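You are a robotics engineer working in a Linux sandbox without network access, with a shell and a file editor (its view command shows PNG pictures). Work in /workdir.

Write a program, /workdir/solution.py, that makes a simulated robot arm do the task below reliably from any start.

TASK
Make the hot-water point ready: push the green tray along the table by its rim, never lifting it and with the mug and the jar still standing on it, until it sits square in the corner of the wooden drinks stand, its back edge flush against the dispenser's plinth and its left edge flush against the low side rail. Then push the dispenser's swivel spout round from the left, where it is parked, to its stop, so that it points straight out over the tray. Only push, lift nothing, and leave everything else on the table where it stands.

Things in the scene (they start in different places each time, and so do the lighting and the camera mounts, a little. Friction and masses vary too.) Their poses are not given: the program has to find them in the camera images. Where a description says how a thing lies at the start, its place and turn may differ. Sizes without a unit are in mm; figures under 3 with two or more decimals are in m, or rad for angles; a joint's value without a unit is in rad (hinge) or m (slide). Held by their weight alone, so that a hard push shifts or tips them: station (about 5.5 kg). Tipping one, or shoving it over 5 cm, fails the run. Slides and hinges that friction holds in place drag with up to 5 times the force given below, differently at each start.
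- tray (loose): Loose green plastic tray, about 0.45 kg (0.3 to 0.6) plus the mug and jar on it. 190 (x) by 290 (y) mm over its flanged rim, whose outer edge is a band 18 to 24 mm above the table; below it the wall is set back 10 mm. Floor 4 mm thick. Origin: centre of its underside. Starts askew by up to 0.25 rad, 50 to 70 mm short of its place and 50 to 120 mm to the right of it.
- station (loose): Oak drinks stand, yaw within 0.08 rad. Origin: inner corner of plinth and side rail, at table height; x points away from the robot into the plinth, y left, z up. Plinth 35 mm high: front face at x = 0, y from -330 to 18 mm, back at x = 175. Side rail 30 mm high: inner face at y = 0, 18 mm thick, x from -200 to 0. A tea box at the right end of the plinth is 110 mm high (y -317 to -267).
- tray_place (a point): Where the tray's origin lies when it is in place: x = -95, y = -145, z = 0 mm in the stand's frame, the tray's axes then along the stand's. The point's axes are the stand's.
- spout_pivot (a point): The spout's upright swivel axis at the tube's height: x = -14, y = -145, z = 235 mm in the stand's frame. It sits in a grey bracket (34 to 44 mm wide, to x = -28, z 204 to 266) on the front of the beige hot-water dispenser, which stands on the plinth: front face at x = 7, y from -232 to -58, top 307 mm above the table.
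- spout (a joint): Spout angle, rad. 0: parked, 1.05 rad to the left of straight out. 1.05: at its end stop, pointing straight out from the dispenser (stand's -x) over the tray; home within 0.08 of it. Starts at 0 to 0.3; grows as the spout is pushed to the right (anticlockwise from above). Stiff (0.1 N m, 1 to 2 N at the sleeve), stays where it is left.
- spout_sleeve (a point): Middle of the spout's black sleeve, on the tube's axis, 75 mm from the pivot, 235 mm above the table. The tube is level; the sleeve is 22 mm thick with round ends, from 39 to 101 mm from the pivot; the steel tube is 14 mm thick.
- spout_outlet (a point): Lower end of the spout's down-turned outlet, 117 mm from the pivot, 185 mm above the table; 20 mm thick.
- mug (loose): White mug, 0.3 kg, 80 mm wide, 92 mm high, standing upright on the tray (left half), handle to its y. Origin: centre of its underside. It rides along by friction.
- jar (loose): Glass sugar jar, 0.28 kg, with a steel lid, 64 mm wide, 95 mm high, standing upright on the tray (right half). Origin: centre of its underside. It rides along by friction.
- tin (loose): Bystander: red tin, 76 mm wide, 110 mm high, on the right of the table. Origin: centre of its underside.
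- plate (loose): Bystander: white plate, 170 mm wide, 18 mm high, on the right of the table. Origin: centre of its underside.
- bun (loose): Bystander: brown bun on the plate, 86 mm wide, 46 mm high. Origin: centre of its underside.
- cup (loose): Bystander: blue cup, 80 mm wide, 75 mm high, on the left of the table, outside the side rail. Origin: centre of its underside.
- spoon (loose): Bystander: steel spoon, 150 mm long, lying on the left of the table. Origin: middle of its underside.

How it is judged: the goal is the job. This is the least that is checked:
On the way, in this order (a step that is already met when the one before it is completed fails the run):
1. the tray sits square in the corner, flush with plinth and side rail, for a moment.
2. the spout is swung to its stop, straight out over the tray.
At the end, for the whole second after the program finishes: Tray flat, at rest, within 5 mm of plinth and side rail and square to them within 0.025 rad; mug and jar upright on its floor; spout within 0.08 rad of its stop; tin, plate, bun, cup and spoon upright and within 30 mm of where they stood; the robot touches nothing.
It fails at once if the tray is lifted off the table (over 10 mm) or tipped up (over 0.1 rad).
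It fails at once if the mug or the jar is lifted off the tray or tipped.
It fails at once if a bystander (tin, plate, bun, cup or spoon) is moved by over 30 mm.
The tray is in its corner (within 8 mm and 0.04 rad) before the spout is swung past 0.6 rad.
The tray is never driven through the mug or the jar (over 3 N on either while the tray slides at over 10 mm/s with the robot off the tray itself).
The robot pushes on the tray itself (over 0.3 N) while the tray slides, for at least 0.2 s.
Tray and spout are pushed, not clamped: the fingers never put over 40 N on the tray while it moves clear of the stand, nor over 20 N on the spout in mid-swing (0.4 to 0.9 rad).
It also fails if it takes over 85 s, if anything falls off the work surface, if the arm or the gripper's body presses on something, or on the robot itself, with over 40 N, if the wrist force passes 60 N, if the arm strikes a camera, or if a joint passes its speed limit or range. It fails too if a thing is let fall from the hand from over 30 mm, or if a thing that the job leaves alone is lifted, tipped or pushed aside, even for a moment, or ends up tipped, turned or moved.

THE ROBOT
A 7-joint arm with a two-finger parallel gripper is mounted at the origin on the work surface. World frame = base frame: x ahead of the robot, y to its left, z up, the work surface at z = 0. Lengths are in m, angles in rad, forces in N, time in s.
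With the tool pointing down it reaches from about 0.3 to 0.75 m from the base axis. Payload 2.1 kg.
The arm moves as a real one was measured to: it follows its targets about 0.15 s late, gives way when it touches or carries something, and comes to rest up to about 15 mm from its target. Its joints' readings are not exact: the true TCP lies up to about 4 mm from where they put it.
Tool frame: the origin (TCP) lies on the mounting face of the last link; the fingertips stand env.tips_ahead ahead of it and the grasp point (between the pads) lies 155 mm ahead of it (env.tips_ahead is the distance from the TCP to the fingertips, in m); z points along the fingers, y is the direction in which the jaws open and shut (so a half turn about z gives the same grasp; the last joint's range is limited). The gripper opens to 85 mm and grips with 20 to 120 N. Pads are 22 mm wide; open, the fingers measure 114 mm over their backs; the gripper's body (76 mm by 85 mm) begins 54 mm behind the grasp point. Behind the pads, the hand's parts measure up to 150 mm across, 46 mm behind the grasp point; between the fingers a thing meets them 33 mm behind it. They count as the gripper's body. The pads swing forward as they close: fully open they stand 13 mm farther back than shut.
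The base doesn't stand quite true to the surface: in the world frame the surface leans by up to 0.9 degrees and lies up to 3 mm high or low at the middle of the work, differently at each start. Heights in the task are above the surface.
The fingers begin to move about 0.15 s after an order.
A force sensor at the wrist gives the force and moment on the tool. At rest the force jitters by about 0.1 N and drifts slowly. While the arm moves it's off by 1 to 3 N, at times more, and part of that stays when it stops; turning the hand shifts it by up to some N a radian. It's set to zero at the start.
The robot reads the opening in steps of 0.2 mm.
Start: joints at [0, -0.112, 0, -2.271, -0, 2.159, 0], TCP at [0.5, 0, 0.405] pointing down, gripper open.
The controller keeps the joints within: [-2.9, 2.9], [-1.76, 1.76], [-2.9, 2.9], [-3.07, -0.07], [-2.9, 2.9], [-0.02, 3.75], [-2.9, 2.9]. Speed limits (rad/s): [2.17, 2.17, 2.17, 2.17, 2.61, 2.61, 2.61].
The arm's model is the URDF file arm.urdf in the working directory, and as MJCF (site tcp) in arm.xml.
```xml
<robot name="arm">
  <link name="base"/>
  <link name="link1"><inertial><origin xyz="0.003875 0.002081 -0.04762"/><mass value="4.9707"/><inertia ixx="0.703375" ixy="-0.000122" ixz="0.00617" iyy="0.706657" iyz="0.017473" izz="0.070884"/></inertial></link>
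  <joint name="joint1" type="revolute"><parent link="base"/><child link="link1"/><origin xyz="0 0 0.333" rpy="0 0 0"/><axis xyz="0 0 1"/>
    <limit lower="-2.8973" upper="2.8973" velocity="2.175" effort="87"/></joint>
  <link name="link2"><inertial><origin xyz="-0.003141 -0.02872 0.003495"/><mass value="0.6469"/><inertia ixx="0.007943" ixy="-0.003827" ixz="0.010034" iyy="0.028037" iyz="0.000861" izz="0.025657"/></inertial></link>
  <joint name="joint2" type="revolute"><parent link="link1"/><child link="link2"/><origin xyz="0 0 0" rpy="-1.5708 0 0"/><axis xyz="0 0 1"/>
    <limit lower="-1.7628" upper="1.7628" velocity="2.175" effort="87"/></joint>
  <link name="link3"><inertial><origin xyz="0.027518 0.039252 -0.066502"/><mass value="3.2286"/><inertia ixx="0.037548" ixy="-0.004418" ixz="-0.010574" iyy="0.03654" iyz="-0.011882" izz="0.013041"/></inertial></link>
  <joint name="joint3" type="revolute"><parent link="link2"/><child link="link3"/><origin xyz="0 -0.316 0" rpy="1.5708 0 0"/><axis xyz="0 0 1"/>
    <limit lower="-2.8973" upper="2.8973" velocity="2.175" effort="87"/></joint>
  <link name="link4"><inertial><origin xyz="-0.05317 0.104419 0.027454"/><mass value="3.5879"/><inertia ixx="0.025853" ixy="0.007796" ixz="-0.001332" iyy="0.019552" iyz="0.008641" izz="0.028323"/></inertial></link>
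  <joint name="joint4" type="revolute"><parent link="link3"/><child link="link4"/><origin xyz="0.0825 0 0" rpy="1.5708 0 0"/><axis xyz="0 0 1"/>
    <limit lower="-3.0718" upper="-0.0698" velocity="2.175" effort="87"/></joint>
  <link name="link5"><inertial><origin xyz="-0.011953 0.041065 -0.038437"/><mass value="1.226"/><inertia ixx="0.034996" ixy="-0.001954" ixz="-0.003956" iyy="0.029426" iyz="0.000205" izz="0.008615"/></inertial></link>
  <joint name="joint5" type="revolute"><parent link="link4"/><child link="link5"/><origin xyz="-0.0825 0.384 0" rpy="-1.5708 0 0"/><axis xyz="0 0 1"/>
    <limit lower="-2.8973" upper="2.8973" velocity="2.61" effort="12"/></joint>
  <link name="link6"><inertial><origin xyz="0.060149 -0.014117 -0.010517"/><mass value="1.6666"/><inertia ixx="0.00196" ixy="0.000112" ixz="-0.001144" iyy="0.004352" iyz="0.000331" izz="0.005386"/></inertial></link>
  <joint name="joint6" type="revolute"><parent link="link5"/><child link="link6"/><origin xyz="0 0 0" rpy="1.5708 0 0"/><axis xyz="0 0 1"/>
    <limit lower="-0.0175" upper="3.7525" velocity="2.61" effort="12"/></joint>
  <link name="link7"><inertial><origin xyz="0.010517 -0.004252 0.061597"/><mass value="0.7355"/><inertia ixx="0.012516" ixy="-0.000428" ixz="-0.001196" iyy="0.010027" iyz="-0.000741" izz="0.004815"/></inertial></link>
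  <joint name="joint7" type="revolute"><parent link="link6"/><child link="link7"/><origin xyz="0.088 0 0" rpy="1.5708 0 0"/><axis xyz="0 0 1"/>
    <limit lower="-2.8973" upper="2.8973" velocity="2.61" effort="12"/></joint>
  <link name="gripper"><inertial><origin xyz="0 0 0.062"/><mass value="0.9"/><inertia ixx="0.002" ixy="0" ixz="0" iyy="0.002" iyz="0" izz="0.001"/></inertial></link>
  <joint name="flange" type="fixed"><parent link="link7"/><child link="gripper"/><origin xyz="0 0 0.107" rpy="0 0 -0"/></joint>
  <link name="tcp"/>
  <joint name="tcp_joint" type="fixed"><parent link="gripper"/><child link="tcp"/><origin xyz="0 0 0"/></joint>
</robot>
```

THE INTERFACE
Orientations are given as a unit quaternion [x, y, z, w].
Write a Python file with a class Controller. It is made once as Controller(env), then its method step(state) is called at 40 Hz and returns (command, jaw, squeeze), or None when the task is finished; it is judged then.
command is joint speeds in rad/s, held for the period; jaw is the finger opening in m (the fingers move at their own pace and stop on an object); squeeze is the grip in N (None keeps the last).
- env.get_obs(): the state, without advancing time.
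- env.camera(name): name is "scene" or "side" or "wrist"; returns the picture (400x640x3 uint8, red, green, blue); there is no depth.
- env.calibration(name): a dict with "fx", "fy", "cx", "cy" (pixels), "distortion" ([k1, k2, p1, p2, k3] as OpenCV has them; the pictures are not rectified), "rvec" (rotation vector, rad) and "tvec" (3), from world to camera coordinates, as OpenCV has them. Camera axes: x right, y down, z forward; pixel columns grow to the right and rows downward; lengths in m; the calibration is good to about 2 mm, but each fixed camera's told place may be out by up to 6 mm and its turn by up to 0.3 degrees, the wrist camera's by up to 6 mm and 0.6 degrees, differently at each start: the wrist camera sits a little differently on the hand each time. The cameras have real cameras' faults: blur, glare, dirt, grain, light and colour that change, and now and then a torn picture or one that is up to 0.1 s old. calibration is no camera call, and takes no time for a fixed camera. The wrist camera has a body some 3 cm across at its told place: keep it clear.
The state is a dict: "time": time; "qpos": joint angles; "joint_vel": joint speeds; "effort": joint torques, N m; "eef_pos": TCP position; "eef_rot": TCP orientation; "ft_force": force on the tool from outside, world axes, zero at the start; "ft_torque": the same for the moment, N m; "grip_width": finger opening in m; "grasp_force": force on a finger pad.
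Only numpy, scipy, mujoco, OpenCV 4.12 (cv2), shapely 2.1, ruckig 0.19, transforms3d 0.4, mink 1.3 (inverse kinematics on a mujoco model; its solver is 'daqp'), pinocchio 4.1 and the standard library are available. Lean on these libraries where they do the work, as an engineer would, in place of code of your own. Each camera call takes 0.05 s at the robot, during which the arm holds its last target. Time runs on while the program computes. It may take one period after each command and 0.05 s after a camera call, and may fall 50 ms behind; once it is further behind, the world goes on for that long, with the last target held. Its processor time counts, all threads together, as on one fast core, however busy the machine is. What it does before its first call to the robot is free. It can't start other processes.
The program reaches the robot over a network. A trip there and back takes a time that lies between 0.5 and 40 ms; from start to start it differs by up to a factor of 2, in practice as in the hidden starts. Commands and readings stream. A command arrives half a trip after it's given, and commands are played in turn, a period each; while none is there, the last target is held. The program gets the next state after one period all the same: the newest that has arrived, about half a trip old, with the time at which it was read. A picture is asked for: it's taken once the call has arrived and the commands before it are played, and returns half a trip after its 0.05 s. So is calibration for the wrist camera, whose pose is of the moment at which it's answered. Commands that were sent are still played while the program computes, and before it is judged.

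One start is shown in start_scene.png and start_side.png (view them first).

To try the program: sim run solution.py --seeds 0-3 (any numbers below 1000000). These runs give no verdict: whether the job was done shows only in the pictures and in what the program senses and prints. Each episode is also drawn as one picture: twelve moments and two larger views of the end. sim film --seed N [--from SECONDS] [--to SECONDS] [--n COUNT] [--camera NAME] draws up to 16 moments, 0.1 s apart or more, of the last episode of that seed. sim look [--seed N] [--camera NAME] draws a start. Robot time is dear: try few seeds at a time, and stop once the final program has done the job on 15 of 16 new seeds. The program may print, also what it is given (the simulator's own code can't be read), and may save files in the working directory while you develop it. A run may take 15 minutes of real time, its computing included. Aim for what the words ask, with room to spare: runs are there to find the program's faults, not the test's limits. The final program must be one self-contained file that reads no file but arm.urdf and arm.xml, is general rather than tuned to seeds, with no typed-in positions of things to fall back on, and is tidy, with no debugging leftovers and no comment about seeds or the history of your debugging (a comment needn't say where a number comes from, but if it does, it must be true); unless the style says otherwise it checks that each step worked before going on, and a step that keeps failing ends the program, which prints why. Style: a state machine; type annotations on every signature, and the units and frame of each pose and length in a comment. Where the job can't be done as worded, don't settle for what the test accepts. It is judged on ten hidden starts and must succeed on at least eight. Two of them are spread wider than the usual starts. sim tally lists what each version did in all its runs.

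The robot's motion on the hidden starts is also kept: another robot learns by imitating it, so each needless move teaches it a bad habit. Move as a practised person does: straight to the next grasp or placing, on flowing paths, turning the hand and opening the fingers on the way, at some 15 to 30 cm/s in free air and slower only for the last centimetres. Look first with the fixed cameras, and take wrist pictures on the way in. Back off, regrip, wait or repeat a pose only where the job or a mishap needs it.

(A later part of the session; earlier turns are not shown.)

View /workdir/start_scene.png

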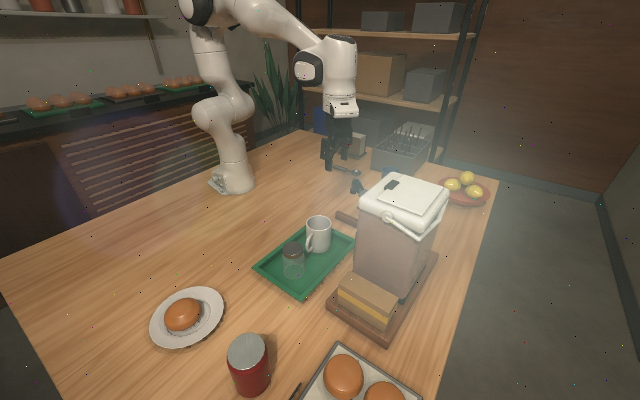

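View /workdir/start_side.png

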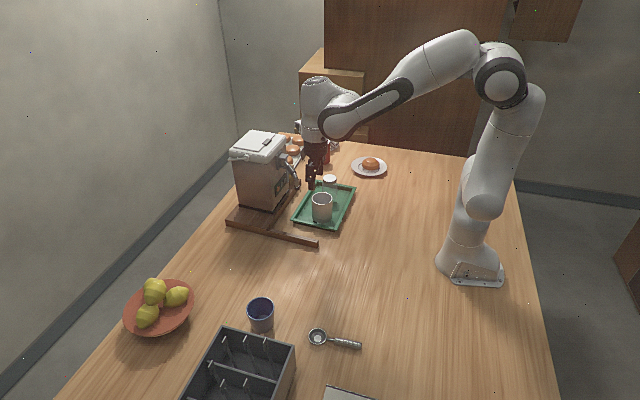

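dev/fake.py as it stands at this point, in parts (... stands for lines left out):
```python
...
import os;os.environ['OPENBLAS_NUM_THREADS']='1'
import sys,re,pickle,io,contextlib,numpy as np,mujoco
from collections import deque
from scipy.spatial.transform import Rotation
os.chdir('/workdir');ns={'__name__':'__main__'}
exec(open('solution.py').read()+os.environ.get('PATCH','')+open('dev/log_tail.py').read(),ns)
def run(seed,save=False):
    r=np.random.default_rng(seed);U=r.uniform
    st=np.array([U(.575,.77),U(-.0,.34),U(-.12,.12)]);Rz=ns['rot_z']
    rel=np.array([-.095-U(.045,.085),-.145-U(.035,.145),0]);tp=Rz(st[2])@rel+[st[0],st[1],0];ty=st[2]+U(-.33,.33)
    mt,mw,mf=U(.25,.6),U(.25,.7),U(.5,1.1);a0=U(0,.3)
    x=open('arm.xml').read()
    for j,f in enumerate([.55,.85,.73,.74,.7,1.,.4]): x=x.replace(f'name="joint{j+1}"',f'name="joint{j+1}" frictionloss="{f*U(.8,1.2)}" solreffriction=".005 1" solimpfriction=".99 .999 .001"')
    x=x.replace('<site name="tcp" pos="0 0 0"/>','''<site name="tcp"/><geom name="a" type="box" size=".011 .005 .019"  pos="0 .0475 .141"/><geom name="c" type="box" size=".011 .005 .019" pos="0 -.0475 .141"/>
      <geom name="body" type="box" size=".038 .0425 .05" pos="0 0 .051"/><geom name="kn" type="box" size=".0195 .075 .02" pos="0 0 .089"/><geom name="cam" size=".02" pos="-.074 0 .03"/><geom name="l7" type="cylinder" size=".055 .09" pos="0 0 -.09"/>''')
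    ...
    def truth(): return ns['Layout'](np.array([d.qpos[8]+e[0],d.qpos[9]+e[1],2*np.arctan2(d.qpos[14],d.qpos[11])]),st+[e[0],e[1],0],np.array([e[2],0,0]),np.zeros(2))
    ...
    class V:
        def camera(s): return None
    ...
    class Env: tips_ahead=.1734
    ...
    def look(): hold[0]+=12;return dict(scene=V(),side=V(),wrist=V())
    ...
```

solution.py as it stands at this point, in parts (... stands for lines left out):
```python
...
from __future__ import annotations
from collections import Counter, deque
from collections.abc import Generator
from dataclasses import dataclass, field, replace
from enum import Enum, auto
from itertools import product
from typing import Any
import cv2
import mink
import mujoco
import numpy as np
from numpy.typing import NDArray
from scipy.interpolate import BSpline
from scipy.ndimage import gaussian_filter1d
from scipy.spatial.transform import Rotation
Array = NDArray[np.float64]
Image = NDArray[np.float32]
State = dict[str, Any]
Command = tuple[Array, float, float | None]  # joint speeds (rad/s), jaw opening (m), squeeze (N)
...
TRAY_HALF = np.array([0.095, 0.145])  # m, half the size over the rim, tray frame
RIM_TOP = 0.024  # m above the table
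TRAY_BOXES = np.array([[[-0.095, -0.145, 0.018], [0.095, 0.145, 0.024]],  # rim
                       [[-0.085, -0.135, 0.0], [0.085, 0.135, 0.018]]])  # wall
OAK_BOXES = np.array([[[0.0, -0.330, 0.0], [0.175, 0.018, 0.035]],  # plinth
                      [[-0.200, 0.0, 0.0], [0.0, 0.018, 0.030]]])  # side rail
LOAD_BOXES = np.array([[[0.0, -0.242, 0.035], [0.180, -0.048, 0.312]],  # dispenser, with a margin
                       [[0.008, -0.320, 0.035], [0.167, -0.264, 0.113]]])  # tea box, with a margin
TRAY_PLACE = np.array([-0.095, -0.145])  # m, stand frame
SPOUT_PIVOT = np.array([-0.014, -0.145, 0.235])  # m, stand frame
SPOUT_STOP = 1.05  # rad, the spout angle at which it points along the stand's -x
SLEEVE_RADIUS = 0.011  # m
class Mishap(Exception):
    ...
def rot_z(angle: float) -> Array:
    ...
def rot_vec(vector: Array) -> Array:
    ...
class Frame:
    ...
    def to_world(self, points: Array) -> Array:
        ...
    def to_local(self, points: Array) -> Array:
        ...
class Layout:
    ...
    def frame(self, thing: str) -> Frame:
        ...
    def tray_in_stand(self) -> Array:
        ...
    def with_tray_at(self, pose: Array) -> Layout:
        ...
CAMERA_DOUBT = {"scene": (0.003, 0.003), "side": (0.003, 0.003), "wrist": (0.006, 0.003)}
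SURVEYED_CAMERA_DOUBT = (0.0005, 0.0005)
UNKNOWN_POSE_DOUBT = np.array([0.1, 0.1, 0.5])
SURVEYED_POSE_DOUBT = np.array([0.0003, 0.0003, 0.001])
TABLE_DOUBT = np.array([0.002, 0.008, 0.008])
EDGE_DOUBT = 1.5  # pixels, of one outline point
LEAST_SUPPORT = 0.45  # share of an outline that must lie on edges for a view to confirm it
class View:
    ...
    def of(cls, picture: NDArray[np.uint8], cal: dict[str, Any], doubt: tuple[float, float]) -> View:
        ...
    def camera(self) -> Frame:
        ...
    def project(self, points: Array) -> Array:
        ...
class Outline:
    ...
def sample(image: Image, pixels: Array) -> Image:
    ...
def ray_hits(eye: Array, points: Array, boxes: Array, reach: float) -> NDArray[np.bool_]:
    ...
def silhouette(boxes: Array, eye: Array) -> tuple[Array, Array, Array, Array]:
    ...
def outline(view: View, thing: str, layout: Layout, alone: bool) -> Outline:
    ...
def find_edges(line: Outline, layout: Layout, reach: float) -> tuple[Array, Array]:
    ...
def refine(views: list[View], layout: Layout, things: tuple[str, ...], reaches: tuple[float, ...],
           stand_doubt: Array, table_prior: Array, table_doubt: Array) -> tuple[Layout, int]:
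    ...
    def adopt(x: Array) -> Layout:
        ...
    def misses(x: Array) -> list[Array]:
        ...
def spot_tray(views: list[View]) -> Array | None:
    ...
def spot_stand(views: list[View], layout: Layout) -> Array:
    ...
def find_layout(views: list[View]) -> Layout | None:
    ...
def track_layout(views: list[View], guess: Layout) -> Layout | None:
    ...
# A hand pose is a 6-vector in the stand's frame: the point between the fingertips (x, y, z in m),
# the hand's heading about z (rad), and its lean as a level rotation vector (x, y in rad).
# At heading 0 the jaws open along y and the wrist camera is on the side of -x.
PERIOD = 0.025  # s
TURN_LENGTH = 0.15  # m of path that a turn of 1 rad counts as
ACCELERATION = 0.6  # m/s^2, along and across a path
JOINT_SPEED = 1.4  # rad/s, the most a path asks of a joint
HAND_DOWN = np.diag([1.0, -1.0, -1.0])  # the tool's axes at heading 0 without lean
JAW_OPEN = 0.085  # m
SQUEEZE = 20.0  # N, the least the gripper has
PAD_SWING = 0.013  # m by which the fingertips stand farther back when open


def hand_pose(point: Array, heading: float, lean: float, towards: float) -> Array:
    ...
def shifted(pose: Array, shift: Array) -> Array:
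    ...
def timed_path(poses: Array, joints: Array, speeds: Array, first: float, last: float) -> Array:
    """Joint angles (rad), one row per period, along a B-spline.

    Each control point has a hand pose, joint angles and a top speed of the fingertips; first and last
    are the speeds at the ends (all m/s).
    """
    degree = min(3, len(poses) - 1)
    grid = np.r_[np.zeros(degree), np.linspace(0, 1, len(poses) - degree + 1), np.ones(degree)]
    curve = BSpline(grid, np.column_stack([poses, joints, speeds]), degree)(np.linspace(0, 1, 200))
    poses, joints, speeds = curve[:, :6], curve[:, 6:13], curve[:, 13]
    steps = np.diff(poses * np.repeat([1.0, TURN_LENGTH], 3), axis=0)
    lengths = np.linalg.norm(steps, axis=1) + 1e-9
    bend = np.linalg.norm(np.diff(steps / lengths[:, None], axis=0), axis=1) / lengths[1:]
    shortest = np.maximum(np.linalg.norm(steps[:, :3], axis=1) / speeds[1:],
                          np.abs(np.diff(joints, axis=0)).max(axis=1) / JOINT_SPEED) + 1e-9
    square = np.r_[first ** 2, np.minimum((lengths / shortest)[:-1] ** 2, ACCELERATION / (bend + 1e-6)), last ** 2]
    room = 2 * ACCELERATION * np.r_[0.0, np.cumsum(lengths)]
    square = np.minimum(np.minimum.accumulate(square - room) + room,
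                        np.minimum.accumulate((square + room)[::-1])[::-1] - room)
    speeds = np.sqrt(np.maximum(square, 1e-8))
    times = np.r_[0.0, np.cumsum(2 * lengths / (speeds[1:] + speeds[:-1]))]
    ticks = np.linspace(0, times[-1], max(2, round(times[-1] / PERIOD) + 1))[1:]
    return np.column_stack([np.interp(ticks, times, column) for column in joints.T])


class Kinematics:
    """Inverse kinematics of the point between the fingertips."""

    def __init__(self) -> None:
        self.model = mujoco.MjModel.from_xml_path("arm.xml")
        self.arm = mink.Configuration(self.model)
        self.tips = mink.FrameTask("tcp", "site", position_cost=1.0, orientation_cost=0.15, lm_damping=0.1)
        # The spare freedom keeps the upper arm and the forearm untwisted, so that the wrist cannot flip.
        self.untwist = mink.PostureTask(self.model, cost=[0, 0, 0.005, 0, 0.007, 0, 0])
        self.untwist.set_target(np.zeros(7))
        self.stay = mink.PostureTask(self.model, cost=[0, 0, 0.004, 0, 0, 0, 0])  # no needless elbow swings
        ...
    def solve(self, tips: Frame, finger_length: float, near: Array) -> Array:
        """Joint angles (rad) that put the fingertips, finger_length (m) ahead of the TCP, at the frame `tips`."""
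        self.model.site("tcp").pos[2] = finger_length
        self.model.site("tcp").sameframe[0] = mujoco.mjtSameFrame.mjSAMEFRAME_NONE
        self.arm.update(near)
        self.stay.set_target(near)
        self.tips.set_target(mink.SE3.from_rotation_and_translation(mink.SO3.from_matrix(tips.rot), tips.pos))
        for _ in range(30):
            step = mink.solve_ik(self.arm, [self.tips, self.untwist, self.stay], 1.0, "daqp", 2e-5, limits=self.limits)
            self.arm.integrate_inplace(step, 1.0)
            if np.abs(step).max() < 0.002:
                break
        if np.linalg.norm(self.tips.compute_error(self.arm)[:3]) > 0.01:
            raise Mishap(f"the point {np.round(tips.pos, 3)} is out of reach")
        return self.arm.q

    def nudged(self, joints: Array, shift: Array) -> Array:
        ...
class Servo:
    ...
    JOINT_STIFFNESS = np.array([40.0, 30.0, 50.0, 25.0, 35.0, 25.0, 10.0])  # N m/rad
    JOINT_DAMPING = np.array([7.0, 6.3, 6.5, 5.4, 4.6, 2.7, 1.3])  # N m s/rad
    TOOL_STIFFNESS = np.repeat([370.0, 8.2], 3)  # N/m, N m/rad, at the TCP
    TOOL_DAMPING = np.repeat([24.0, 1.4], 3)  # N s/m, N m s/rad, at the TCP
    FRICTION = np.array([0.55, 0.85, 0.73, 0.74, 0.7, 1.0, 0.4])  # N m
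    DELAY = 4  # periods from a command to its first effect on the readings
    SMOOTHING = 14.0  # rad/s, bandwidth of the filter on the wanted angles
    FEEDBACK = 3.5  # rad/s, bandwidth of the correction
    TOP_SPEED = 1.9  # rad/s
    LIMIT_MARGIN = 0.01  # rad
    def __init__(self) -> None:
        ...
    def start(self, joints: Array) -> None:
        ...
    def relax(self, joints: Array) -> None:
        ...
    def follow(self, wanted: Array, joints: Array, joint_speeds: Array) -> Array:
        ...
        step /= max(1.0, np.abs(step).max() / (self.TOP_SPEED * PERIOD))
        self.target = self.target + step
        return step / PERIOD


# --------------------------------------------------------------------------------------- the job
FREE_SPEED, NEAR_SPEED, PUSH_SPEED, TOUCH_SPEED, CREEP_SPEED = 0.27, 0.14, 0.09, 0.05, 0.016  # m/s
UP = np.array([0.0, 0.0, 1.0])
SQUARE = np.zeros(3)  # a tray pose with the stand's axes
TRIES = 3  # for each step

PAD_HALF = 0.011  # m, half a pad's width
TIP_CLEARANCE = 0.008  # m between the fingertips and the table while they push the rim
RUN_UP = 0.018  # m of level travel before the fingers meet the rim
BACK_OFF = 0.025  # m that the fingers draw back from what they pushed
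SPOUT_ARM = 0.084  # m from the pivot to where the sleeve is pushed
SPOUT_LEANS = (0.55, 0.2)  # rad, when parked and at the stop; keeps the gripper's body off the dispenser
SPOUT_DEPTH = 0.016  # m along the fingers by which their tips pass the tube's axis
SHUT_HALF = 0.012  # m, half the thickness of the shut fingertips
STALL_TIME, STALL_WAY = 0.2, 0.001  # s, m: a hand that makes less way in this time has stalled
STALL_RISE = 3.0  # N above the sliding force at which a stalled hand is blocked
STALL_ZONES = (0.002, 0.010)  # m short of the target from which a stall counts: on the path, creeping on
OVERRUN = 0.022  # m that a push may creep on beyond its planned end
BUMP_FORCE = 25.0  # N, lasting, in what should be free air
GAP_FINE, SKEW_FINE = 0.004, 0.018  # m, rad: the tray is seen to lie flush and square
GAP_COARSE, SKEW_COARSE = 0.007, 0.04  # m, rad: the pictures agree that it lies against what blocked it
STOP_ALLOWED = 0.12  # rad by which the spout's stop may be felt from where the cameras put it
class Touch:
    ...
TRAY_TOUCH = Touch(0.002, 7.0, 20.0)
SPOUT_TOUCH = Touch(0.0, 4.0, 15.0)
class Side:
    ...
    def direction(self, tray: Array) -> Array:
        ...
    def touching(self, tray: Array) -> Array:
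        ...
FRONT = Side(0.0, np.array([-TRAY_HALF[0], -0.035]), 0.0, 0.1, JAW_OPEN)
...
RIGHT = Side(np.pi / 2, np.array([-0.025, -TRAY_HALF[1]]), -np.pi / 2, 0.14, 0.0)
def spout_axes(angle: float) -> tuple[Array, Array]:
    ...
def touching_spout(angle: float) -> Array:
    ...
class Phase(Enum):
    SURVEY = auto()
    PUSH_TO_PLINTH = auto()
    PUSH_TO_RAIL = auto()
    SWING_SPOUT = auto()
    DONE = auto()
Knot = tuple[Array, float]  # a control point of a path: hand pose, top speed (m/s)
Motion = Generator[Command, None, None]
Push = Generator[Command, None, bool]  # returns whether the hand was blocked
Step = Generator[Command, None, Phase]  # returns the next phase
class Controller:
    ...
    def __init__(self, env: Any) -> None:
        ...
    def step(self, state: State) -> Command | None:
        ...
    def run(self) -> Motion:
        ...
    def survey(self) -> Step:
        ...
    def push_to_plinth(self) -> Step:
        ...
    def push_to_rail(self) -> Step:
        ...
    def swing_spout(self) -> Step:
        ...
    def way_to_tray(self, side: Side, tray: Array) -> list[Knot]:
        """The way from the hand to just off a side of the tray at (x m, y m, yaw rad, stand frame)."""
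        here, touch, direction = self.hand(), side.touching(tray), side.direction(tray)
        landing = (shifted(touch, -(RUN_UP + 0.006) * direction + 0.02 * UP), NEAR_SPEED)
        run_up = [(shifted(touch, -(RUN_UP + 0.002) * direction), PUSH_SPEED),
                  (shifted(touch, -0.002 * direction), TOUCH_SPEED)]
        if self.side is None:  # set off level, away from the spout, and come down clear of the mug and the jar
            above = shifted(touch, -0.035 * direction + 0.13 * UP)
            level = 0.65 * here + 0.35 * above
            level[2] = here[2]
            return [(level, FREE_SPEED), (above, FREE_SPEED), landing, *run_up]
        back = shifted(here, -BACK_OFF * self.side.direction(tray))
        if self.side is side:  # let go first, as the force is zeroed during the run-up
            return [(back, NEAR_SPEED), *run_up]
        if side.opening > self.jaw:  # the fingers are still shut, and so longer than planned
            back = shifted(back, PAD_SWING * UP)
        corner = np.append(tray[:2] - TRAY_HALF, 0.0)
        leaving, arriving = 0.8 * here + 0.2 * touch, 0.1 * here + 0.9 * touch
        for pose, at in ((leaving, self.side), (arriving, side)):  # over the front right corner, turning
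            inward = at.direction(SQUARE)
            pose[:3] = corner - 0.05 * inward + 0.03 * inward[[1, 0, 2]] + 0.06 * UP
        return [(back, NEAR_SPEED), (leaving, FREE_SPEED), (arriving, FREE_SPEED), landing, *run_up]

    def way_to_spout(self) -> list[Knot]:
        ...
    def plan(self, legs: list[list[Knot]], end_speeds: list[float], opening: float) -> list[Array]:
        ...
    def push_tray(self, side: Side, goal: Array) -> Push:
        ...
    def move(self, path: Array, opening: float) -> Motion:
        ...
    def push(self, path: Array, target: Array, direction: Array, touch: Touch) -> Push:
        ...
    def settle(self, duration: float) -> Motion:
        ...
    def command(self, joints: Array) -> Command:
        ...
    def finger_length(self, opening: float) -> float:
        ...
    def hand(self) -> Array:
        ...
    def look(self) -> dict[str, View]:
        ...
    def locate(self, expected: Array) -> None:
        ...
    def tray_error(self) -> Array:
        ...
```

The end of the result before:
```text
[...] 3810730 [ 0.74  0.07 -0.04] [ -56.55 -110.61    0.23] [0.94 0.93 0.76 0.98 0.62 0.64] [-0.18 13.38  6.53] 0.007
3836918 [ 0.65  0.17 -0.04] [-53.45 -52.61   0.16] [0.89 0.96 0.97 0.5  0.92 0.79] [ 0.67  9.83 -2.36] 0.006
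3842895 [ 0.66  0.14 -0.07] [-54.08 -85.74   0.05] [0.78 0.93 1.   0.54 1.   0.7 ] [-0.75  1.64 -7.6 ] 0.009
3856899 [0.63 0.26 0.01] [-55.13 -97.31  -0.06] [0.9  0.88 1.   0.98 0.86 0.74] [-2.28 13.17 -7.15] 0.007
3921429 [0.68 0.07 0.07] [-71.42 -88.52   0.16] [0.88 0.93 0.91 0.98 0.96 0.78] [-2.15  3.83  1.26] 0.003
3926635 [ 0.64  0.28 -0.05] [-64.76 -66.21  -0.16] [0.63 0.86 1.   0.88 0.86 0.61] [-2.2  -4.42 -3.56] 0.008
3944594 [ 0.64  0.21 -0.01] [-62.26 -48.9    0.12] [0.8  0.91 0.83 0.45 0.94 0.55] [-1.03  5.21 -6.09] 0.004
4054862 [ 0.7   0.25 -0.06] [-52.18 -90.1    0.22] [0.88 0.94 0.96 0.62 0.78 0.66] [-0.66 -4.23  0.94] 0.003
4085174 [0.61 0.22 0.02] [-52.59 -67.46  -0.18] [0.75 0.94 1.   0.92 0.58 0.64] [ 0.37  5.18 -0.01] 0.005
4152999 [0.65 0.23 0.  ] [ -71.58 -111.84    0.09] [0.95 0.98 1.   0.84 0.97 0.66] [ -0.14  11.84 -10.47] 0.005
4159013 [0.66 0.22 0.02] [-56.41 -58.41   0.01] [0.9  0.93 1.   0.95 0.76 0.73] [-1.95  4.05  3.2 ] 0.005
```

```bash
cd /workdir; python dev/fake.py 173 | cut -c1-150; python -c "
import pickle,numpy as np
np.set_printoptions(precision=3,suppress=True,linewidth=200)
L=pickle.load(open('data/run_0.pkl','rb'))['log']
for l in L[60::4]: print('%.2f'%l['time'],l['hand'],l['pose'],l['qpos'],l['F'].round(0))"
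```

```text
173 t=3.7 tries=[1, 2] tray [-61.6 -71.1  84.1] spout 0.284 F 65 q3 1.39 q5 0.84 q4 3.02| jar:5(body 2.9) st [ 0.59  0.17 -0.05] rel0 0.09 /workdir/da
1.80 [-0.27  -0.259  0.097  0.081  0.028 -0.059] [-0.278 -0.247  0.073  0.095  0.052 -0.048] [ 0.492 -0.593 -0.986 -2.99  -0.814  2.52   0.255] [-0. -1. -1.]
1.90 [-0.277 -0.249  0.074  0.092  0.052 -0.052] [-0.284 -0.24   0.052  0.099  0.069 -0.042] [ 0.564 -0.506 -1.08  -3.009 -0.839  2.63   0.262] [ 0.  0. -0.]
2.00 [-0.282 -0.244  0.053  0.094  0.062 -0.045] [-0.288 -0.239  0.036  0.098  0.075 -0.037] [ 0.649 -0.4   -1.171 -3.017 -0.84   2.745  0.262] [ 1.  0. -0.]
2.10 [-0.285 -0.245  0.036  0.093  0.06  -0.04 ] [-0.288 -0.243  0.025  0.095  0.067 -0.041] [ 0.754 -0.293 -1.271 -3.02  -0.812  2.854  0.244] [ 0. -0. -0.]
2.20 [-0.284 -0.249  0.024  0.092  0.049 -0.043] [-0.282 -0.25   0.021  0.092  0.05  -0.055] [ 0.868 -0.2   -1.365 -3.02  -0.744  2.945  0.199] [1. 1. 0.]
2.30 [-0.278 -0.255  0.021  0.092  0.033 -0.055] [-0.273 -0.257  0.021  0.09   0.031 -0.071] [ 0.932 -0.132 -1.392 -3.02  -0.631  3.009  0.126] [0. 1. 0.]
2.40 [-0.271 -0.259  0.021  0.092  0.02  -0.069] [-0.266 -0.262  0.022  0.089  0.015 -0.085] [ 0.925 -0.092 -1.341 -3.02  -0.498  3.045  0.038] [0. 1. 0.]
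2.50 [-0.265 -0.261  0.022  0.092  0.012 -0.08 ] [-0.26  -0.266  0.023  0.089  0.002 -0.093] [ 0.862 -0.067 -1.233 -3.02  -0.36   3.065 -0.054] [-0.  1. -0.]
2.60 [-0.26  -0.264  0.023  0.091  0.006 -0.089] [-0.257 -0.268  0.022  0.089 -0.007 -0.097] [ 0.77  -0.05  -1.1   -3.02  -0.227  3.079 -0.144] [-1.  1.  0.]
2.70 [-0.258 -0.266  0.023  0.089  0.001 -0.095] [-0.256 -0.269  0.021  0.089 -0.012 -0.098] [ 0.669 -0.035 -0.963 -3.019 -0.102  3.091 -0.229] [-1.  0. -1.]
2.80 [-0.257 -0.267  0.022  0.089 -0.004 -0.097] [-0.256 -0.269  0.019  0.089 -0.015 -0.096] [ 0.569 -0.021 -0.826 -3.017  0.016  3.099 -0.31 ] [-8. -0. 15.]
2.90 [-0.256 -0.267  0.022  0.09  -0.001 -0.1  ] [-0.257 -0.268  0.017  0.089 -0.015 -0.093] [ 0.468 -0.017 -0.694 -3.017  0.129  3.103 -0.393] [-5. -1.  9.]
3.00 [-0.257 -0.267  0.022  0.087  0.    -0.104] [-0.26  -0.265  0.014  0.088 -0.012 -0.088] [ 0.365 -0.013 -0.56  -3.016  0.239  3.107 -0.469] [-7. -2. 16.]
3.10 [-0.257 -0.267  0.022  0.084  0.001 -0.109] [-0.26  -0.263  0.012  0.085 -0.01  -0.086] [ 0.256 -0.008 -0.421 -3.015  0.347  3.114 -0.542] [-9. -4. 22.]
3.20 [-0.257 -0.267  0.022  0.082 -0.    -0.111] [-0.258 -0.262  0.013  0.08  -0.007 -0.088] [ 0.13  -0.007 -0.286 -3.014  0.375  3.117 -0.56 ] [-11.  -2.  23.]
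3.30 [-0.257 -0.267  0.022  0.081 -0.004 -0.109] [-0.254 -0.26   0.015  0.072 -0.006 -0.09 ] [-0.003 -0.008 -0.168 -3.017  0.308  3.117 -0.506] [-14.  -7.  29.]
3.40 [-0.257 -0.267  0.022  0.075 -0.009 -0.105] [-0.248 -0.257  0.016  0.061 -0.006 -0.094] [-0.145 -0.011 -0.051 -3.021  0.204  3.114 -0.421] [-21. -10.  38.]
3.50 [-0.257 -0.267  0.022  0.066 -0.013 -0.099] [-0.241 -0.256  0.016  0.048 -0.006 -0.096] [-0.269 -0.014  0.051 -3.02   0.112  3.106 -0.343] [-25. -12.  47.]
3.60 [-0.257 -0.267  0.022  0.058 -0.015 -0.089] [-0.257 -0.267  0.022  0.06  -0.014 -0.092] [-0.334 -0.015  0.104 -3.015  0.056  3.09  -0.29 ] [-31. -14.  55.]
```

```bash
cd /workdir; python - <<'E'
s=open('solution.py').read()
def rep(a,b):
    global s
    assert a in s,a
    s=s.replace(a,b)
rep('''    """Inverse kinematics of the point between the fingertips."""
''','''    """Inverse kinematics of the point between the fingertips."""

    INNER_REACH = 0.297  # m from the base axis: the nearest that an upright hand comes with the elbow free
    WRIST_LENGTH = 0.107  # m from the wrist to the TCP
''')
rep('''        """Joint angles (rad) that put the fingertips, finger_length (m) ahead of the TCP, at the frame `tips`."""
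''','''        """Joint angles (rad) that put the fingertips, finger_length (m) ahead of the TCP, at the frame `tips`.

        Close to the base the hand's top tilts outward, as far as it takes to keep the elbow off its limit.
        """
        radius = np.linalg.norm(tips.pos[:2])
        outward = np.append(tips.pos[:2], 0.0) / radius
        excess = tips.rot[:, 2] @ outward - (radius - self.INNER_REACH) / (finger_length + self.WRIST_LENGTH)
        rot = rot_vec(max(excess, 0.0) * np.cross(UP, outward)) @ tips.rot
''')
rep("mink.SO3.from_matrix(tips.rot), tips.pos","mink.SO3.from_matrix(rot), tips.pos")
rep("UP = np.array([0.0, 0.0, 1.0])\n","");rep("HAND_DOWN = ","UP = np.array([0.0, 0.0, 1.0])\nHAND_DOWN = ")
rep("level[2] = here[2]\n","level[2] = here[2] + 0.01\n")
open('solution.py','w').write(s)
E
sed -i 's/U(.575,.77),U(-.0,.34)/U(.575,float(os.environ.get("XM",.77))),U(-.0,.34)/' dev/fake.py
python dev/fake.py 173 | cut -c1-170; XM=.62 python dev/fake.py 200-239 | sed -E 's/ o:([6-9]|1[0-2])\([a-z0-9. ]*\)//; s/spout 1.050/ok/' | cut -c1-260
```

```text
173 t=14.8 tries=[1, 1, 1, 1] tray [-0. -0. -0.] spout 1.050 F 13 q3 0.23 q5 0.65 q4 3.01| jar:7(body 3.0) o:10(a 11.8) st [ 0.59  0.17 -0.05] rel0 0.09 
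200 t=14.6 tries=[1, 1, 1, 1] tray [-0.  0.  0.] ok F 10 q3 0.26 q5 0.58 q4 3.01| jar:9(body 7.0) st [ 0.6   0.23 -0.11] rel0 0.03 
201 t=15.1 tries=[1, 1, 1, 1] tray [-0. -0.  0.] ok F 10 q3 0.22 q5 0.63 q4 2.95|  st [ 0.62  0.18 -0.  ] rel0 0.01 
202 t=14.8 tries=[1, 1, 1, 1] tray [-0. -0. -0.] ok F 13 q3 0.30 q5 0.70 q4 2.98| st [0.59 0.15 0.08] rel0 -0.04 
203 t=14.8 tries=[1, 1, 1, 1] tray [-0. -0. -0.] ok F 15 q3 0.34 q5 0.66 q4 2.94| o:5(c 0.0) st [ 0.61  0.12 -0.1 ] rel0 0.24 
204 t=13.7 tries=[1, 1, 1, 1] tray [ 0.  0. -0.] ok F 11 q3 0.30 q5 0.58 q4 2.97|  st [0.6  0.28 0.03] rel0 -0.20 
205 t=15.0 tries=[1, 1, 1, 1] tray [-0. -0. -0.] ok F 13 q3 0.14 q5 0.72 q4 2.81| st [0.62 0.08 0.08] rel0 -0.24 
206 t=15.7 tries=[1, 1, 1, 1] tray [-0.  0. -0.] ok F 32 q3 0.15 q5 0.71 q4 2.77| st [0.61 0.13 0.12] rel0 -0.26 
207 t=15.6 tries=[1, 1, 1, 1] tray [-0.  0.  0.] ok F 13 q3 0.27 q5 0.70 q4 2.89| st [0.59 0.17 0.09] rel0 -0.01 
208 t=15.4 tries=[1, 1, 1, 1] tray [-0.  0. -0.] ok F 12 q3 0.33 q5 0.58 q4 3.00| jar:11(body 7.6) st [ 0.62  0.23 -0.07] rel0 0.19 
209 t=14.1 tries=[1, 1, 1, 1] tray [-0. -0. -0.] ok F 14 q3 0.27 q5 0.67 q4 2.95| handle:-1(body 3.2) st [0.59 0.2  0.04] rel0 0.16 
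210 t=14.1 tries=[1, 1, 1, 1] tray [-0.4 -0.2 -2.5] ok F 13 q3 0.22 q5 0.60 q4 3.01|  st [ 0.61  0.23 -0.02] rel0 0.04 
211 t=14.6 tries=[1, 1, 1, 1] tray [-0. -0. -0.] ok F 13 q3 0.44 q5 0.67 q4 2.96| st [ 0.6   0.13 -0.07] rel0 0.33 
212 t=15.0 tries=[1, 1, 1, 1] tray [-0. -0.  0.] ok F 15 q3 0.20 q5 0.70 q4 3.01| o:-1(c 0.4) st [ 0.6  0.1 -0. ] rel0 -0.24 
213 t=14.4 tries=[1, 1, 1, 1] tray [-0. -0. -0.] ok F 11 q3 0.27 q5 0.59 q4 3.00| st [ 0.6   0.24 -0.02] rel0 0.22 
214 t=15.5 tries=[1, 1, 1, 1] tray [-0. -0.  0.] ok F 24 q3 0.25 q5 0.66 q4 3.02| jar:5(body 2.8) st [ 0.58  0.14 -0.11] rel0 0.22 
215 t=15.4 tries=[1, 1, 1, 1] tray [-0. -0.  0.] ok F 12 q3 0.15 q5 0.74 q4 2.70|  st [0.62 0.02 0.12] rel0 -0.28 
216 t=15.4 tries=[1, 1, 1, 1] tray [-0. -0. -0.] ok F 17 q3 0.34 q5 0.58 q4 2.97| jar:9(body 8.8) st [ 0.62  0.25 -0.04] rel0 0.31 
217 t=14.5 tries=[1, 1, 1, 1] tray [-0. -0.  0.] ok F 13 q3 0.28 q5 0.60 q4 2.91| st [0.61 0.25 0.06] rel0 0.27 
218 t=14.4 tries=[1, 1, 1, 1] tray [ 0.  0. -0.] ok F 11 q3 0.20 q5 0.63 q4 2.97| st [0.62 0.2  0.07] rel0 -0.16 
219 t=15.2 tries=[1, 1, 1, 1] tray [ 0.  0. -0.] ok F 14 q3 0.30 q5 0.72 q4 2.82| handle:-2(kn 4.6) jar:12(body 4.6) st [0.61 0.1  0.07] rel0 0.21 
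220 t=15.3 tries=[1, 1, 1, 1] tray [ 0. -0. -0.] ok F 14 q3 0.23 q5 0.73 q4 2.70| st [0.62 0.06 0.1 ] rel0 0.17 
221 t=15.3 tries=[1, 1, 1, 1] tray [ 0.  0. -0.] ok F 13 q3 0.27 q5 0.73 q4 2.74| handle:12(body 4.7) o:4(c 0.7) st [0.6  0.09 0.1 ] rel0 0.25 
222 t=15.8 tries=[1, 1, 1, 1] tray [-0. -0. -0.] ok F 17 q3 0.21 q5 0.62 q4 3.01| st [0.59 0.24 0.05] rel0 -0.28 
223 t=15.3 tries=[1, 1, 1, 1] tray [-0. -0.  0.] ok F 10 q3 0.16 q5 0.68 q4 2.89| st [0.61 0.14 0.04] rel0 -0.20 
224 t=15.4 tries=[1, 1, 1, 1] tray [-0. -0. -0.] ok F 9 q3 0.22 q5 0.72 q4 2.73| jar:11(body 4.1) st [0.6  0.09 0.03] rel0 0.09 
225 t=17.2 tries=[1, 2, 1, 1] tray [-0.  -0.  -0.1] ok F 15 q3 0.22 q5 0.71 q4 2.67| st [0.6  0.15 0.12] rel0 0.27 Tray: 7.0 mm short, 83.0 mm from the rail, 0.067 rad askew. Tray: 0.1 mm short, 77.2 mm from the rail, 0.004 rad askew. Tray: 0.0 mm short, -0.1 
226 t=15.3 tries=[1, 1, 1, 1] tray [ 0.  0. -0.] ok F 14 q3 0.20 q5 0.63 q4 3.00| st [0.61 0.24 0.11] rel0 -0.26 
227 t=15.7 tries=[1, 1, 1, 1] tray [-0.1 -0.  -0.1] ok F 11 q3 0.23 q5 0.64 q4 3.01| st [ 0.6   0.17 -0.08] rel0 -0.10 
228 t=15.3 tries=[1, 1, 1, 1] tray [-0. -0. -0.] ok F 10 q3 0.19 q5 0.67 q4 2.94| disp:12(body 12.2) st [0.6  0.15 0.  ] rel0 -0.12 
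229 t=14.7 tries=[1, 1, 1, 1] tray [0. 0. 0.] ok F 12 q3 0.39 q5 0.49 q4 3.01| handle:7(body 2.9) jar:6(body 2.9) st [ 0.61  0.31 -0.12] rel0 -0.07 
230 t=15.2 tries=[1, 1, 1, 1] tray [-0. -0.  0.] ok F 13 q3 0.43 q5 0.70 q4 2.92| st [0.58 0.18 0.1 ] rel0 0.28 
231 t=14.8 tries=[1, 1, 1, 1] tray [-0. -0.  0.] ok F 16 q3 0.28 q5 0.54 q4 3.01| st [ 0.6   0.3  -0.08] rel0 -0.05 
232 t=14.4 tries=[1, 1, 1, 1] tray [ 0. -0. -0.] ok F 11 q3 0.21 q5 0.61 q4 3.01| st [0.6  0.23 0.01] rel0 -0.15 
233 t=14.5 tries=[1, 1, 1, 1] tray [-0.  0. -0.] ok F 10 q3 0.25 q5 0.62 q4 3.02| st [ 0.58  0.2  -0.09] rel0 0.15 
234 t=14.7 tries=[1, 1, 1, 1] tray [-0. -0.  0.] ok F 13 q3 0.29 q5 0.64 q4 2.94| jar:9(body 7.3) st [ 0.61  0.15 -0.05] rel0 0.17 
235 t=16.1 tries=[1, 1, 1, 1] tray [-0.  0. -0.] ok F 19 q3 0.23 q5 0.72 q4 2.84| st [ 0.6   0.02 -0.1 ] rel0 -0.10 
236 t=15.4 tries=[1, 1, 1, 1] tray [-0.  0. -0.] ok F 9 q3 0.25 q5 0.72 q4 2.80| st [0.61 0.11 0.1 ] rel0 0.06 
237 t=16.1 tries=[1, 1, 1, 1] tray [-0. -0. -0.] ok F 12 q3 0.22 q5 0.72 q4 2.93| st [ 0.6   0.03 -0.07] rel0 -0.27 
238 t=15.5 tries=[1, 1, 1, 1] tray [-0.  0.  0.] ok F 11 q3 0.26 q5 0.60 q4 2.95| st [0.59 0.29 0.11] rel0 0.11 
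239 t=16.1 tries=[1, 1, 1, 1] tray [-0.  0.  0.] ok F 14 q3 0.29 q5 0.72 q4 2.86| o:2(c 0.8) st [0.58 0.08 0.05] rel0 -0.16
```

```bash
cd /workdir; awk 'length>120' solution.py; wc -l solution.py; sed -n 1,40p solution.py; sed -n '/^def refine/,/^def spot_tray/p;/--- motion/,/--- the job/p' solution.py; python - <<'E'
import ast,re
s=open('/workdir/solution.py').read();t=ast.parse(s)
for n in ast.walk(t):
    if isinstance(n,ast.FunctionDef):
        if n.returns is None or any(a.annotation is None and a.arg not in('self','cls') for a in n.args.args): print('unannotated',n.name)
        if len(re.findall(r'\b'+n.name+r'\b',s))<2: print('unused',n.name)
    if isinstance(n,ast.Name) and isinstance(n.ctx,ast.Store) and len(re.findall(r'\b'+n.id+r'\b',s))<2: print('unused',n.id)
    if isinstance(n,ast.alias) and len(re.findall(r'\b'+(n.asname or n.name)+r'\b',s))<2: print('unused',n.name)
E
```

```text
856 solution.py
"""Push the tray into the corner of the drinks stand, then swing the spout out over it.

The tray and the stand are found by fitting their outlines in all three cameras at once. The open
fingers push the tray's front rim until it lies against the plinth. The shut fingers push its right
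rim until it meets the side rail, and then sweep the spout to its stop. Each push ends when the hand
stalls under a rising force. The tray is then checked in new pictures, the spout by where it stalled.

Units are m, rad, N and s. The world frame is the robot's base frame; the stand's and the tray's
frames are those of the task.
"""
from __future__ import annotations

from collections import Counter, deque
from collections.abc import Generator
from dataclasses import dataclass, field, replace
from enum import Enum, auto
from itertools import product
from typing import Any

import cv2
import mink
import mujoco
import numpy as np
from numpy.typing import NDArray
from scipy.interpolate import BSpline
from scipy.ndimage import gaussian_filter1d
from scipy.spatial.transform import Rotation

Array = NDArray[np.float64]
Image = NDArray[np.float32]
State = dict[str, Any]
Command = tuple[Array, float, float | None]  # joint speeds (rad/s), jaw opening (m), squeeze (N)

# ------------------------------------------------------------------------------------ the things
# A box is (low corner, high corner) in m, in the frame of the thing it belongs to.
TRAY_HALF = np.array([0.095, 0.145])  # m, half the size over the rim, tray frame
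RIM_TOP = 0.024  # m above the table
TRAY_BOXES = np.array([[[-0.095, -0.145, 0.018], [0.095, 0.145, 0.024]],  # rim
                       [[-0.085, -0.135, 0.0], [0.085, 0.135, 0.018]]])  # wall
OAK_BOXES = np.array([[[0.0, -0.330, 0.0], [0.175, 0.018, 0.035]],  # plinth
def refine(views: list[View], layout: Layout, things: tuple[str, ...], reaches: tuple[float, ...],
           stand_doubt: Array, table_prior: Array, table_doubt: Array) -> tuple[Layout, int]:
    """Fit the things' poses, the table and the views' errors to the edges, one round per reach (pixels).

    Also returns the number of views that confirm the worse seen thing.
    """
    camera_doubts = [np.repeat(view.doubt, 3) for view in views]
    doubt = np.concatenate([UNKNOWN_POSE_DOUBT, stand_doubt, table_doubt, *camera_doubts])
    state = np.concatenate([layout.tray, layout.stand, layout.table, *(view.error for view in views)])
    prior = np.concatenate([state[:6], table_prior, np.zeros(6 * len(views))])

    def adopt(x: Array) -> Layout:
        for view, error in zip(views, x[9:].reshape(-1, 6)):
            view.error = error
        return replace(layout, tray=x[:3], stand=x[3:6], table=x[6:9])

    def misses(x: Array) -> list[Array]:
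        now = adopt(x)
        frames = {thing: now.frame(thing) for thing in things}
        return [np.sum((line.view.project(frames[line.thing].to_world(line.points)) - pixels) * line.normals, axis=1)
                for line, pixels in zip(lines, found)]

    lines = [outline(view, thing, layout, alone=len(things) == 1) for view in views for thing in things]
    lines = [line for line in lines if len(line.points) > 5]
    if not lines:
        return layout, 0
    for reach in reaches:
        found, weights = zip(*(find_edges(line, adopt(state), reach) for line in lines))
        miss = np.concatenate(misses(state))
        jacobian = np.column_stack([(np.concatenate(misses(state + step)) - miss) / 1e-5
                                    for step in 1e-5 * np.eye(len(state))])
        change = np.zeros(len(state))
        for scale in np.geomspace(reach, max(reach / 8, 0.6), 8):  # reweighting, ever harsher on outliers
            w = np.concatenate(weights) / (1 + ((miss + jacobian @ change) / scale) ** 2) ** 2 / EDGE_DOUBT ** 2
            change = -np.linalg.solve(jacobian.T * w @ jacobian + np.diag(doubt ** -2.0),
                                      jacobian.T @ (w * miss) + (state - prior) / doubt ** 2)
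        state = state + change
    confirmed = dict.fromkeys(things, 0)
    for line, miss, weight in zip(lines, misses(state), weights):
        confirmed[line.thing] += int(np.mean((np.abs(miss) < 1.2) & (weight > 0.3)) >= LEAST_SUPPORT)
    return adopt(state), min(confirmed.values())


def spot_tray(views: list[View]) -> Array | None:
# ---------------------------------------------------------------------------------------- motion
# A hand pose is a 6-vector in the stand's frame: the point between the fingertips (x, y, z in m),
# the hand's heading about z (rad), and its lean as a level rotation vector (x, y in rad).
# At heading 0 the jaws open along y and the wrist camera is on the side of -x.
PERIOD = 0.025  # s
TURN_LENGTH = 0.15  # m of path that a turn of 1 rad counts as
ACCELERATION = 0.6  # m/s^2, along and across a path
JOINT_SPEED = 1.4  # rad/s, the most a path asks of a joint
UP = np.array([0.0, 0.0, 1.0])
HAND_DOWN = np.diag([1.0, -1.0, -1.0])  # the tool's axes at heading 0 without lean
JAW_OPEN = 0.085  # m
SQUEEZE = 20.0  # N, the least the gripper has
PAD_SWING = 0.013  # m by which the fingertips stand farther back when open


def hand_pose(point: Array, heading: float, lean: float, towards: float) -> Array:
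    """The hand pose at point whose fingers are off the vertical by lean, to the bearing `towards` (rad)."""
    return np.array([*point, heading, lean * np.sin(towards), -lean * np.cos(towards)])


def shifted(pose: Array, shift: Array) -> Array:
    """The hand pose moved by shift (m, stand frame)."""
    return pose + np.append(shift, np.zeros(3))


def timed_path(poses: Array, joints: Array, speeds: Array, first: float, last: float) -> Array:
    """Joint angles (rad), one row per period, along a B-spline.

    Each control point has a hand pose, joint angles and a top speed of the fingertips; first and last
    are the speeds at the ends (all m/s).
    """
    degree = min(3, len(poses) - 1)
    grid = np.r_[np.zeros(degree), np.linspace(0, 1, len(poses) - degree + 1), np.ones(degree)]
    curve = BSpline(grid, np.column_stack([poses, joints, speeds]), degree)(np.linspace(0, 1, 200))
    poses, joints, speeds = curve[:, :6], curve[:, 6:13], curve[:, 13]
    steps = np.diff(poses * np.repeat([1.0, TURN_LENGTH], 3), axis=0)
    lengths = np.linalg.norm(steps, axis=1) + 1e-9
    bend = np.linalg.norm(np.diff(steps / lengths[:, None], axis=0), axis=1) / lengths[1:]
    shortest = np.maximum(np.linalg.norm(steps[:, :3], axis=1) / speeds[1:],
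                          np.abs(np.diff(joints, axis=0)).max(axis=1) / JOINT_SPEED) + 1e-9
    square = np.r_[first ** 2, np.minimum((lengths / shortest)[:-1] ** 2, ACCELERATION / (bend + 1e-6)), last ** 2]
    room = 2 * ACCELERATION * np.r_[0.0, np.cumsum(lengths)]
    square = np.minimum(np.minimum.accumulate(square - room) + room,
                        np.minimum.accumulate((square + room)[::-1])[::-1] - room)
    speeds = np.sqrt(np.maximum(square, 1e-8))
    times = np.r_[0.0, np.cumsum(2 * lengths / (speeds[1:] + speeds[:-1]))]
    ticks = np.linspace(0, times[-1], max(2, round(times[-1] / PERIOD) + 1))[1:]
    return np.column_stack([np.interp(ticks, times, column) for column in joints.T])


class Kinematics:
    """Inverse kinematics of the point between the fingertips."""

    INNER_REACH = 0.297  # m from the base axis: the nearest that an upright hand comes with the elbow free
    WRIST_LENGTH = 0.107  # m from the wrist to the TCP

    def __init__(self) -> None:
        self.model = mujoco.MjModel.from_xml_path("arm.xml")
        self.arm = mink.Configuration(self.model)
        self.tips = mink.FrameTask("tcp", "site", position_cost=1.0, orientation_cost=0.15, lm_damping=0.1)
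        # The spare freedom keeps the upper arm and the forearm untwisted, so that the wrist cannot flip.
        self.untwist = mink.PostureTask(self.model, cost=[0, 0, 0.005, 0, 0.007, 0, 0])
        self.untwist.set_target(np.zeros(7))
        self.stay = mink.PostureTask(self.model, cost=[0, 0, 0.004, 0, 0, 0, 0])  # no needless elbow swings
        self.limits = [mink.ConfigurationLimit(self.model, min_distance_from_limits=0.04)]

    def solve(self, tips: Frame, finger_length: float, near: Array) -> Array:
        """Joint angles (rad) that put the fingertips, finger_length (m) ahead of the TCP, at the frame `tips`.

        Close to the base the hand's top tilts outward, as far as it takes to keep the elbow off its limit.
        """
        radius = np.linalg.norm(tips.pos[:2])
        outward = np.append(tips.pos[:2], 0.0) / radius
        excess = tips.rot[:, 2] @ outward - (radius - self.INNER_REACH) / (finger_length + self.WRIST_LENGTH)
        rot = rot_vec(max(excess, 0.0) * np.cross(UP, outward)) @ tips.rot
        self.model.site("tcp").pos[2] = finger_length
        self.model.site("tcp").sameframe[0] = mujoco.mjtSameFrame.mjSAMEFRAME_NONE
        self.arm.update(near)
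        self.stay.set_target(near)
        self.tips.set_target(mink.SE3.from_rotation_and_translation(mink.SO3.from_matrix(rot), tips.pos))
        for _ in range(30):
            step = mink.solve_ik(self.arm, [self.tips, self.untwist, self.stay], 1.0, "daqp", 2e-5, limits=self.limits)
            self.arm.integrate_inplace(step, 1.0)
            if np.abs(step).max() < 0.002:
                break
        if np.linalg.norm(self.tips.compute_error(self.arm)[:3]) > 0.01:
            raise Mishap(f"the point {np.round(tips.pos, 3)} is out of reach")
        return self.arm.q

    def nudged(self, joints: Array, shift: Array) -> Array:
        """The joint angles (rad) with the fingertips moved by a small shift (m, world axes), the hand unturned."""
        self.arm.update(joints)
        jacobian = self.arm.get_frame_jacobian("tcp", "site") * np.repeat([1.0, 0.15], 3)[:, None]
        local = self.arm.get_transform_frame_to_world("tcp", "site").rotation().inverse().apply(shift)
        return joints + jacobian.T @ np.linalg.solve(jacobian @ jacobian.T + 2e-4 * np.eye(6), np.r_[local, 0, 0, 0])


class Servo:
    """Turns wanted joint angles into joint speeds, making up for the arm's inertia, friction and give."""

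    # The arm as damped springs with dry friction: approximate figures that fit logged free motion.
    JOINT_STIFFNESS = np.array([40.0, 30.0, 50.0, 25.0, 35.0, 25.0, 10.0])  # N m/rad
    JOINT_DAMPING = np.array([7.0, 6.3, 6.5, 5.4, 4.6, 2.7, 1.3])  # N m s/rad
    TOOL_STIFFNESS = np.repeat([370.0, 8.2], 3)  # N/m, N m/rad, at the TCP
    TOOL_DAMPING = np.repeat([24.0, 1.4], 3)  # N s/m, N m s/rad, at the TCP
    FRICTION = np.array([0.55, 0.85, 0.73, 0.74, 0.7, 1.0, 0.4])  # N m
    DELAY = 4  # periods from a command to its first effect on the readings
    SMOOTHING = 14.0  # rad/s, bandwidth of the filter on the wanted angles
    FEEDBACK = 3.5  # rad/s, bandwidth of the correction
    TOP_SPEED = 1.9  # rad/s
    LIMIT_MARGIN = 0.01  # rad

    def __init__(self) -> None:
        self.model = mujoco.MjModel.from_xml_path("arm.xml")
        self.arm = mink.Configuration(self.model)
        self.target = np.zeros(7)  # rad, the start angles plus all speeds sent
        self.angles, self.speeds = np.zeros(7), np.zeros(7)  # rad, rad/s: the smoothed reference
        self.offset = np.zeros(7)  # rad, the correction added to the reference
        self.integral = np.zeros(7)  # rad, the summed error
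        self.preload = np.zeros(7)  # rad, what is left of the springs' tension after relax()
        self.history: deque[tuple[Array, Array]] = deque(maxlen=self.DELAY)

    def start(self, joints: Array) -> None:
        """Begin with the arm at rest at these joint angles (rad)."""
        self.target = joints.copy()
        self.relax(joints)

    def relax(self, joints: Array) -> None:
        """Take the measured joint angles (rad) as the reference, so that the arm stops pressing."""
        self.angles, self.speeds = joints.copy(), np.zeros(7)
        self.offset, self.integral, self.preload = np.zeros(7), np.zeros(7), self.target - joints
        self.history.extend([(self.angles, self.speeds)] * self.DELAY)

    def follow(self, wanted: Array, joints: Array, joint_speeds: Array) -> Array:
        """The joint speeds (rad/s) to send, given the wanted and the measured angles (rad) and speeds (rad/s)."""
        acceleration = self.SMOOTHING * (self.SMOOTHING * (wanted - self.angles) - 2 * self.speeds)
        self.speeds = self.speeds + PERIOD * acceleration
        self.angles = self.angles + PERIOD * self.speeds
        error, speed_error = self.history[0][0] - joints, self.history[0][1] - joint_speeds
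        self.history.append((self.angles, self.speeds))
        self.integral = np.clip(self.integral + self.FEEDBACK * PERIOD * error, -0.25, 0.25)

        self.arm.update(self.angles)
        jacobian = self.arm.get_frame_jacobian("tcp", "site")
        stiffness = np.diag(self.JOINT_STIFFNESS) + jacobian.T * self.TOOL_STIFFNESS @ jacobian
        damping = np.diag(self.JOINT_DAMPING) + jacobian.T * self.TOOL_DAMPING @ jacobian
        torque = (self.arm.get_inertia_matrix() @ (acceleration + self.FEEDBACK * speed_error)
                  + damping @ (self.speeds + self.FEEDBACK * error) + self.FRICTION * np.tanh(self.speeds / 0.04))
        self.offset += 0.5 * (np.linalg.solve(stiffness, torque) + self.integral - self.offset)
        self.preload *= 0.8

        low, high = self.model.jnt_range.T
        target = np.clip(self.angles + self.offset + self.preload, low + self.LIMIT_MARGIN, high - self.LIMIT_MARGIN)
        step = target - self.target
        step /= max(1.0, np.abs(step).max() / (self.TOP_SPEED * PERIOD))
        self.target = self.target + step
        return step / PERIOD


# --------------------------------------------------------------------------------------- the job
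unused annotations
```

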